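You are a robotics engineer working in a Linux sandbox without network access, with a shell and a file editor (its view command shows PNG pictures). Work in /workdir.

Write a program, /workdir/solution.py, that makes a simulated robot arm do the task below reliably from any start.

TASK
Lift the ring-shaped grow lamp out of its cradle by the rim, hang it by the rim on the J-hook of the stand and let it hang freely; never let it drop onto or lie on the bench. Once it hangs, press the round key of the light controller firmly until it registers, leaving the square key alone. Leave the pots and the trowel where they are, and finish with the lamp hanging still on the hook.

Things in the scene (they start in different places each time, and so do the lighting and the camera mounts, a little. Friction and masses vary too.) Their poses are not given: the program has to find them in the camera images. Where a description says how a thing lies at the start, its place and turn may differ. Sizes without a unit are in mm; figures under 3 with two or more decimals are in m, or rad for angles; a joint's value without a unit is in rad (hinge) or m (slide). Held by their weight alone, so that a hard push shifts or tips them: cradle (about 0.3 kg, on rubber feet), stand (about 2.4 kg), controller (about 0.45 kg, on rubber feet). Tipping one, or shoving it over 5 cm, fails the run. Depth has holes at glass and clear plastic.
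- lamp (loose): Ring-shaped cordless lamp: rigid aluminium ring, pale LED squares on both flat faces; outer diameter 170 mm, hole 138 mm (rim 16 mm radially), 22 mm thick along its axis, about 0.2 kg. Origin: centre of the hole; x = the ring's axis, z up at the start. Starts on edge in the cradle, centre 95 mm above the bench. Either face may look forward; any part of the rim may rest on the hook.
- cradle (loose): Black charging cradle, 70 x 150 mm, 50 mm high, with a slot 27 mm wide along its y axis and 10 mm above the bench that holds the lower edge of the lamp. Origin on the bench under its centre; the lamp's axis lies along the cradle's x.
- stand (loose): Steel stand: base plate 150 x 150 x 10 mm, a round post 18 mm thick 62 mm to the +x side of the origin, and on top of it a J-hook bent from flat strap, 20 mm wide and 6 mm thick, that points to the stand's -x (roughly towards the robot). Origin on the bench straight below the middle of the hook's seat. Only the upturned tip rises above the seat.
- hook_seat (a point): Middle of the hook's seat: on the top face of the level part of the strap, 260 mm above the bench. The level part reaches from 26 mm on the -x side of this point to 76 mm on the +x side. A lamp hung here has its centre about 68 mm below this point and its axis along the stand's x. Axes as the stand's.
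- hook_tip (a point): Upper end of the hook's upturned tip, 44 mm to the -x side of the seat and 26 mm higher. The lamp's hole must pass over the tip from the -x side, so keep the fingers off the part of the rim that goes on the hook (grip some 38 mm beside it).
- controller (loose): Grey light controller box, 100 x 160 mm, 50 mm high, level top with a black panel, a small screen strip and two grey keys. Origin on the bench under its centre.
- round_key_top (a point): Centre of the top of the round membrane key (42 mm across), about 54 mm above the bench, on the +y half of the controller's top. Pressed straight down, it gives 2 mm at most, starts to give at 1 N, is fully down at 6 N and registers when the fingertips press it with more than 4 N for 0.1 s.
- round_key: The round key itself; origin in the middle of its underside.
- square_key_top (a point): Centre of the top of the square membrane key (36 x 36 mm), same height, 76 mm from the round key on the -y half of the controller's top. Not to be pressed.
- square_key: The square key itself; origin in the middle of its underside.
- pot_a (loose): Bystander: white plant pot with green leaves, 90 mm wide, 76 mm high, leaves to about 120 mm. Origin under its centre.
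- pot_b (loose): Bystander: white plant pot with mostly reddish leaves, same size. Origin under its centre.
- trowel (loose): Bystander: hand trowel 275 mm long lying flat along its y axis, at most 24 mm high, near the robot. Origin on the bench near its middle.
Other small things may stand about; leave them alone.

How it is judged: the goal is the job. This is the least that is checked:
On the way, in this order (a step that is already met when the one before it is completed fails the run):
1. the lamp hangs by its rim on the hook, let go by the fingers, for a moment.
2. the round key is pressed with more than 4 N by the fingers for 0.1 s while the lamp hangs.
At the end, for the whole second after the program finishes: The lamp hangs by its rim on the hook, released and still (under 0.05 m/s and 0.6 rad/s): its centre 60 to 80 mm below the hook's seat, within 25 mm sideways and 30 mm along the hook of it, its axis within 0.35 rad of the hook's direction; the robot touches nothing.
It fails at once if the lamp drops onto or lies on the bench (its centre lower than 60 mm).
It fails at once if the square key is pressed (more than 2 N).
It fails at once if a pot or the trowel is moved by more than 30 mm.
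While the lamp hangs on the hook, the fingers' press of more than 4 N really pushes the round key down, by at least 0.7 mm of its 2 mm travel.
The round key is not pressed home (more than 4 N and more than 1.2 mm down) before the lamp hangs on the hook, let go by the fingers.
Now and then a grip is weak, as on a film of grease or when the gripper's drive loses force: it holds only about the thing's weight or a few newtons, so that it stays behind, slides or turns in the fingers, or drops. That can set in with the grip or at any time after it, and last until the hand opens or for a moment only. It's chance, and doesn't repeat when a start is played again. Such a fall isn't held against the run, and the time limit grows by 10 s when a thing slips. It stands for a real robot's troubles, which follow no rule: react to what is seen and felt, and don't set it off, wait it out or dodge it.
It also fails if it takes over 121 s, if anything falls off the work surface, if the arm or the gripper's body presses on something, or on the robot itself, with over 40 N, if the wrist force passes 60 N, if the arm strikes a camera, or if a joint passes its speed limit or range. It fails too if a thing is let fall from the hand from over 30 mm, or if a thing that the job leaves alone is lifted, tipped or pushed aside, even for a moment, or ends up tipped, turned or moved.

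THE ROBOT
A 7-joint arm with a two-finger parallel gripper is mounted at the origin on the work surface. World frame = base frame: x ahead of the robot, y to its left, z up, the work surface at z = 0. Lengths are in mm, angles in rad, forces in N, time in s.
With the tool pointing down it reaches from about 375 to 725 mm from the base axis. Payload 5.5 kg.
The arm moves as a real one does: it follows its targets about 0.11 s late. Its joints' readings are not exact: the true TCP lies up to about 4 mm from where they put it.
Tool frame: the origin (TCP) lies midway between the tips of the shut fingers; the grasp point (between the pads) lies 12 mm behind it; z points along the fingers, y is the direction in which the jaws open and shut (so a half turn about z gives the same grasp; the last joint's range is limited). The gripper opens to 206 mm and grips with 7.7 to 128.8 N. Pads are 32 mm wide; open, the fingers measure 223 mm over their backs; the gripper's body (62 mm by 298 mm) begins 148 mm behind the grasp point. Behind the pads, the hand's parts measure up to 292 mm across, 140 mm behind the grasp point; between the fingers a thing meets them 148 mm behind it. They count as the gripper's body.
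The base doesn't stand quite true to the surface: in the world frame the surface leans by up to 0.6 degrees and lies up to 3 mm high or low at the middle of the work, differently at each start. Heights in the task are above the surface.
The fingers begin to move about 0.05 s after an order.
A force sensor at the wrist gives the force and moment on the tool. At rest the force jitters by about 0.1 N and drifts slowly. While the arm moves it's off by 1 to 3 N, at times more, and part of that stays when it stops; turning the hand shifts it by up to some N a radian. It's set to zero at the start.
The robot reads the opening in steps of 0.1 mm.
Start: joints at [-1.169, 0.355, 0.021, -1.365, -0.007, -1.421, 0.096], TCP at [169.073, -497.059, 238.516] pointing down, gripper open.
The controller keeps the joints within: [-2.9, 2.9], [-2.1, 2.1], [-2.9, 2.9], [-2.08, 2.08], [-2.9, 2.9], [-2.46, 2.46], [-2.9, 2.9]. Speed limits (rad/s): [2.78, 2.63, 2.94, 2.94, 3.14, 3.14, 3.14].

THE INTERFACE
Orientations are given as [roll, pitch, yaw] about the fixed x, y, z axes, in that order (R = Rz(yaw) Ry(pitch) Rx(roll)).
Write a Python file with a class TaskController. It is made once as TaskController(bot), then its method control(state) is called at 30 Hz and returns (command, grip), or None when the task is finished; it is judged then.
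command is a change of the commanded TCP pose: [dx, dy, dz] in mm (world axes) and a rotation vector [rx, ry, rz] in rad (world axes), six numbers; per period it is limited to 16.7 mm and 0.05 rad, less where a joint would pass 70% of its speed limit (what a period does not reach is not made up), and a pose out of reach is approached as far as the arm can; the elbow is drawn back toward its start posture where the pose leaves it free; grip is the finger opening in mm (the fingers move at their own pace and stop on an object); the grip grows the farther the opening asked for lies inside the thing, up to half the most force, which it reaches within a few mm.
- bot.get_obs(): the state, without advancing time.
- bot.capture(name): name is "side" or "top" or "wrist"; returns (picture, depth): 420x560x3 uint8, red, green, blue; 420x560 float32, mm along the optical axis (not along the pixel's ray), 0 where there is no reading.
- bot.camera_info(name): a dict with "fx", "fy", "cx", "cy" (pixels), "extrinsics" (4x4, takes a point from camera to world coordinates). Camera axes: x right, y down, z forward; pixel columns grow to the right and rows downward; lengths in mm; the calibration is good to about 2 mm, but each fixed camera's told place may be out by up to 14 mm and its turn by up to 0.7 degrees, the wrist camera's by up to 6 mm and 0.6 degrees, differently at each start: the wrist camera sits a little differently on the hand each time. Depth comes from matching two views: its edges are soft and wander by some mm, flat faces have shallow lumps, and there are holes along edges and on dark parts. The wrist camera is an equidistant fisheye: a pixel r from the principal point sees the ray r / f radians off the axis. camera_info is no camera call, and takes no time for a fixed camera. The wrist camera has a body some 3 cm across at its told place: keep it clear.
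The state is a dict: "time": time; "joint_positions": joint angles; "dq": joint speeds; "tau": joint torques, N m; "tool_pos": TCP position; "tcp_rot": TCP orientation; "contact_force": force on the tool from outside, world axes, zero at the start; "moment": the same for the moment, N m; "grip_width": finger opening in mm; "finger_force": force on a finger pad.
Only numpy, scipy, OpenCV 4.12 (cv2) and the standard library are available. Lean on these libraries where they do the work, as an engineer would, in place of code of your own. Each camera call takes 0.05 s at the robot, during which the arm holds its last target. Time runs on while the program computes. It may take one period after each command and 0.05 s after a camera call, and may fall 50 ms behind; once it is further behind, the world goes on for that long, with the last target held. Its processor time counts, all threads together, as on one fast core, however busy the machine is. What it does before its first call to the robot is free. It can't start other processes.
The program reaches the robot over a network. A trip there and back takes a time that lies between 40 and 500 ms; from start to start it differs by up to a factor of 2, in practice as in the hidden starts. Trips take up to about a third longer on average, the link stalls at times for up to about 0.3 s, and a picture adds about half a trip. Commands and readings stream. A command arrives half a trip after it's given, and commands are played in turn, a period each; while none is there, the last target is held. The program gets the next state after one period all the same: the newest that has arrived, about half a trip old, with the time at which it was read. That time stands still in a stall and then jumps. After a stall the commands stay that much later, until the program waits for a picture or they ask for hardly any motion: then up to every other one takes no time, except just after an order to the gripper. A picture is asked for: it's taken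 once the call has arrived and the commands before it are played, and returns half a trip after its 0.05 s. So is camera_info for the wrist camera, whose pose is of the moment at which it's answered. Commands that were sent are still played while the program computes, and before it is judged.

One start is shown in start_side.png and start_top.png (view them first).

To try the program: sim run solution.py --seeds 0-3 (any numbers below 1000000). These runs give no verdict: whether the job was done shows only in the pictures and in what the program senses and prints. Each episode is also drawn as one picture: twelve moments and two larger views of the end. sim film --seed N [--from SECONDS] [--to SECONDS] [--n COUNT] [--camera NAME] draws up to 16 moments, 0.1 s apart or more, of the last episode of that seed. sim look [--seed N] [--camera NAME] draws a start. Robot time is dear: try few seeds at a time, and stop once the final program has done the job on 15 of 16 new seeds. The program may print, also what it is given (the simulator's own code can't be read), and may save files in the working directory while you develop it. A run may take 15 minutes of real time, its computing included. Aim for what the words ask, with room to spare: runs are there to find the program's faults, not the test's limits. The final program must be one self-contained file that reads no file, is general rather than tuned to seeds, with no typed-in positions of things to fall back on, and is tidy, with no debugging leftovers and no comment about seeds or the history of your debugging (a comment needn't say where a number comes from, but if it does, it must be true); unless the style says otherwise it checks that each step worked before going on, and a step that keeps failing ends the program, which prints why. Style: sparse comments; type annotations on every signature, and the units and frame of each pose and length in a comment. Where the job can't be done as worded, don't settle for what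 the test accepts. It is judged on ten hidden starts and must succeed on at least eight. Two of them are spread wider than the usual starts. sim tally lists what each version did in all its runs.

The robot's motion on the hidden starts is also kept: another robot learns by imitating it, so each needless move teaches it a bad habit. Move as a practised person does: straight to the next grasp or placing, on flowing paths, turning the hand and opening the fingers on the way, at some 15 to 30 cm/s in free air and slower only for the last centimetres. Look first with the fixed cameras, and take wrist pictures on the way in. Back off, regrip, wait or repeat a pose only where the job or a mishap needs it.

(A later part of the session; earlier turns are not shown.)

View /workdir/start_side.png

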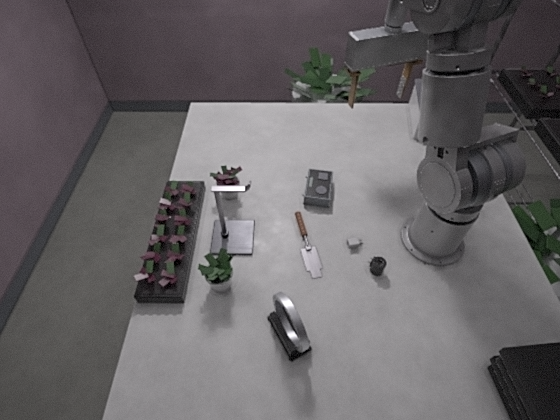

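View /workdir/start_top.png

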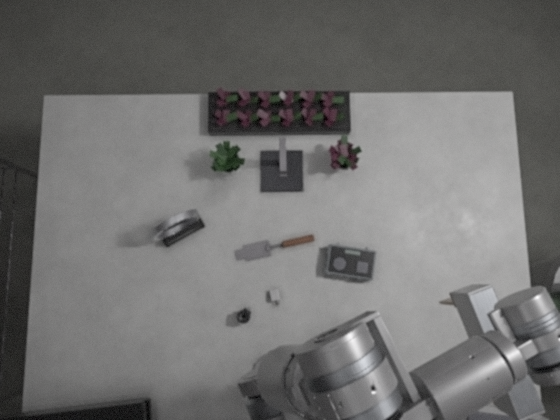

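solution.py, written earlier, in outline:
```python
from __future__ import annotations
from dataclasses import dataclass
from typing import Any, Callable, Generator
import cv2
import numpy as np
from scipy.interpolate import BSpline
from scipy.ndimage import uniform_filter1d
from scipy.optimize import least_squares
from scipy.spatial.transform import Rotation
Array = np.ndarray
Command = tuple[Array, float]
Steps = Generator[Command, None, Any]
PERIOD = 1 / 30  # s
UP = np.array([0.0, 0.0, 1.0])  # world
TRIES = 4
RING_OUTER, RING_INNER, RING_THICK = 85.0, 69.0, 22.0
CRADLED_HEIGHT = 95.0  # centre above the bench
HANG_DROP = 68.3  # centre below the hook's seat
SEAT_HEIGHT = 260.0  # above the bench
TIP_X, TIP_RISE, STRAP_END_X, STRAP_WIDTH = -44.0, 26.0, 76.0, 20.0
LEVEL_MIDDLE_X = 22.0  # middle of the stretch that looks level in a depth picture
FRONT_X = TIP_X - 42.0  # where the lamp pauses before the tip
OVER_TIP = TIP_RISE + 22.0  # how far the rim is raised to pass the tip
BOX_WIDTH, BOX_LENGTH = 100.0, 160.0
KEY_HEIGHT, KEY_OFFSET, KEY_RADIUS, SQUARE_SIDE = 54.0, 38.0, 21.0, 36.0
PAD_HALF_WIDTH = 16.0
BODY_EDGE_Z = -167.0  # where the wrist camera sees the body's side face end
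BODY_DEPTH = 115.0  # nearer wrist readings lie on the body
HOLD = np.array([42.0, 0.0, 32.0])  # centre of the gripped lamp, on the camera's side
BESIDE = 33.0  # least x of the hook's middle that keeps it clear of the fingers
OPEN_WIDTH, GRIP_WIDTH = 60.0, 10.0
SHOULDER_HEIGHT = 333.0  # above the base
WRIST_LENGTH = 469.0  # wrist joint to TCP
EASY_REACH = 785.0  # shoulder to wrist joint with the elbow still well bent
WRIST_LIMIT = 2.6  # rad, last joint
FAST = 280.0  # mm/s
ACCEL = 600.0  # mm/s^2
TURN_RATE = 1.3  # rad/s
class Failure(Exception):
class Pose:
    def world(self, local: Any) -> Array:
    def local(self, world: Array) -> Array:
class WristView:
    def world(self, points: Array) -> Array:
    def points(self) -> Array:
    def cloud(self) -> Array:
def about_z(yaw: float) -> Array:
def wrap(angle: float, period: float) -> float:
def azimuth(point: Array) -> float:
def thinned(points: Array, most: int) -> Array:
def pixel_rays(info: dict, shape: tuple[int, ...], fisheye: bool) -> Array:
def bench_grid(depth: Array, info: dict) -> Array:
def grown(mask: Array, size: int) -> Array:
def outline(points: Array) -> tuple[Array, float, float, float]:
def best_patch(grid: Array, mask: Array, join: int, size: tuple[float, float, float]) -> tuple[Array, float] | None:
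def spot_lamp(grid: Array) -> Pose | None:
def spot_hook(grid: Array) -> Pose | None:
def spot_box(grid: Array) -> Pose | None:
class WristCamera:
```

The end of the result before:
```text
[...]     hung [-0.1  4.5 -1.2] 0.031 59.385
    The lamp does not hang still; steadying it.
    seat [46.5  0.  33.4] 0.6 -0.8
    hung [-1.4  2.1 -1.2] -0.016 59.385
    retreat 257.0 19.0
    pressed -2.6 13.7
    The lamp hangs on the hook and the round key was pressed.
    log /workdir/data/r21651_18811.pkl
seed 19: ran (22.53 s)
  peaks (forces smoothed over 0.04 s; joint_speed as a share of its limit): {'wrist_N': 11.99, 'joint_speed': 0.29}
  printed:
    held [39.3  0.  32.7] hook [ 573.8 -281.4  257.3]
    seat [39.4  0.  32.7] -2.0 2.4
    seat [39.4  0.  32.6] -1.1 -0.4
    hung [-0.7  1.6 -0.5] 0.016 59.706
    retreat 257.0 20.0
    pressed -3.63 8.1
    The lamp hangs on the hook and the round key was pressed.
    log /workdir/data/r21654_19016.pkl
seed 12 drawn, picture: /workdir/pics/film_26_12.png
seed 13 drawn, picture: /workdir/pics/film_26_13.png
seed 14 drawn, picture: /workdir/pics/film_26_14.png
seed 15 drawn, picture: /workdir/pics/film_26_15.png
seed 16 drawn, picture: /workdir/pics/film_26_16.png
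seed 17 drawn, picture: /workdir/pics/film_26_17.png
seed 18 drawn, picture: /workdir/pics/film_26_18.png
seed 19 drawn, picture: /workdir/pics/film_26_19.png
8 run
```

```bash
cd /workdir; cat > lib.py <<'E'
import pickle,glob,numpy as np,cv2
from solution import *
np.set_printoptions(precision=1,suppress=True,linewidth=190)
Ro=Rotation
class B:
    def __init__(s,L): s.L=L;s.i=-1
    def camera_info(s,n): return s.L['info'][n]
    def capture(s,n): s.i+=1; return s.L['caps'][s.i][1]
    def get_obs(s): return s.L['caps'][s.i][2]
def view(c,L,k):
    _,(im,d),st,_=L['caps'][k]
    return WristView(im,c.camera.grid(d),st['tool_pos'],Ro.from_euler('xyz',st['tcp_rot']))
def load(f):
    L=pickle.load(open(f,'rb')); c=TaskController(B(L)); c.look_around(); return L,c
E
cat > an6.py <<'E'
from lib import *
for f in sorted(glob.glob('data/r216*.pkl')):
    L,c=load(f); h=fit_hook(view(c,L,3).cloud(),c.hook); out=[]
    for k in range(4,len(L['caps'])-1):
        v=view(c,L,k); h2=refit_seat(v.cloud(),h); l=fit_ring(v.cloud(),Pose(h2.world([0,0,-68]),h.yaw),30.)
        out.append('%s %s hook%s'%('grip' if L['caps'][k][2]['grip_width']<30 else 'OPEN',h2.local(l.pos)[1:],h.local(h2.pos)[1:]))
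    print(f[6:11],'%.2f'%c.choose_side(),*out,sep=' | ')
E
python3 an6.py; python3 pl.py data/r21644_18654.pkl
```

View /workdir/pics/plot.png

```text
21613 | -1.57 | grip [  0.1 -66.5] hook[-2.4 -0.3] | OPEN [ -0.4 -69.3] hook[-2.5 -0.3]
21615 | -1.57 | grip [ -0.2 -66.9] hook[-0.  -0.2] | OPEN [  2.  -69.3] hook[ 0.4 -0.5]
21617 | -1.57 | grip [ -2.7 -65.8] hook[ 1.8 -0.3] | grip [ -0.2 -68.4] hook[1.4 0.2] | OPEN [  0.2 -69. ] hook[1.4 0.1]
21621 | 1.57 | grip [  1.  -67.3] hook[ 0.9 -0.1] | OPEN [  0.6 -69.1] hook[ 2.1 -0.2]
21637 | -1.57 | grip [  1.3 -66.8] hook[-1.7 -0.1] | OPEN [ -0.6 -69. ] hook[-1.6 -0. ]
21644 | -1.57 | grip [ -1.4 -68.2] hook[ 2.1 -0.1] | OPEN [  3.5 -69. ] hook[2.8 1.3] | grip [  0.1 -68.9] hook[2.  0.4] | OPEN [  2.2 -69.1] hook[2.8 0.5]
21651 | -1.57 | grip [ -0.9 -69.2] hook[0.9 1.2] | OPEN [  3.7 -69. ] hook[1.8 0.7] | grip [  0.2 -69.2] hook[1.2 0.7] | OPEN [  1.6 -69.4] hook[1.8 0.6]
21654 | -1.57 | grip [ -2.3 -66.1] hook[ 1.4 -0.3] | grip [ -1.4 -68.8] hook[ 2.2 -0.2] | OPEN [  2.1 -69.2] hook[1.8 0.1]
```

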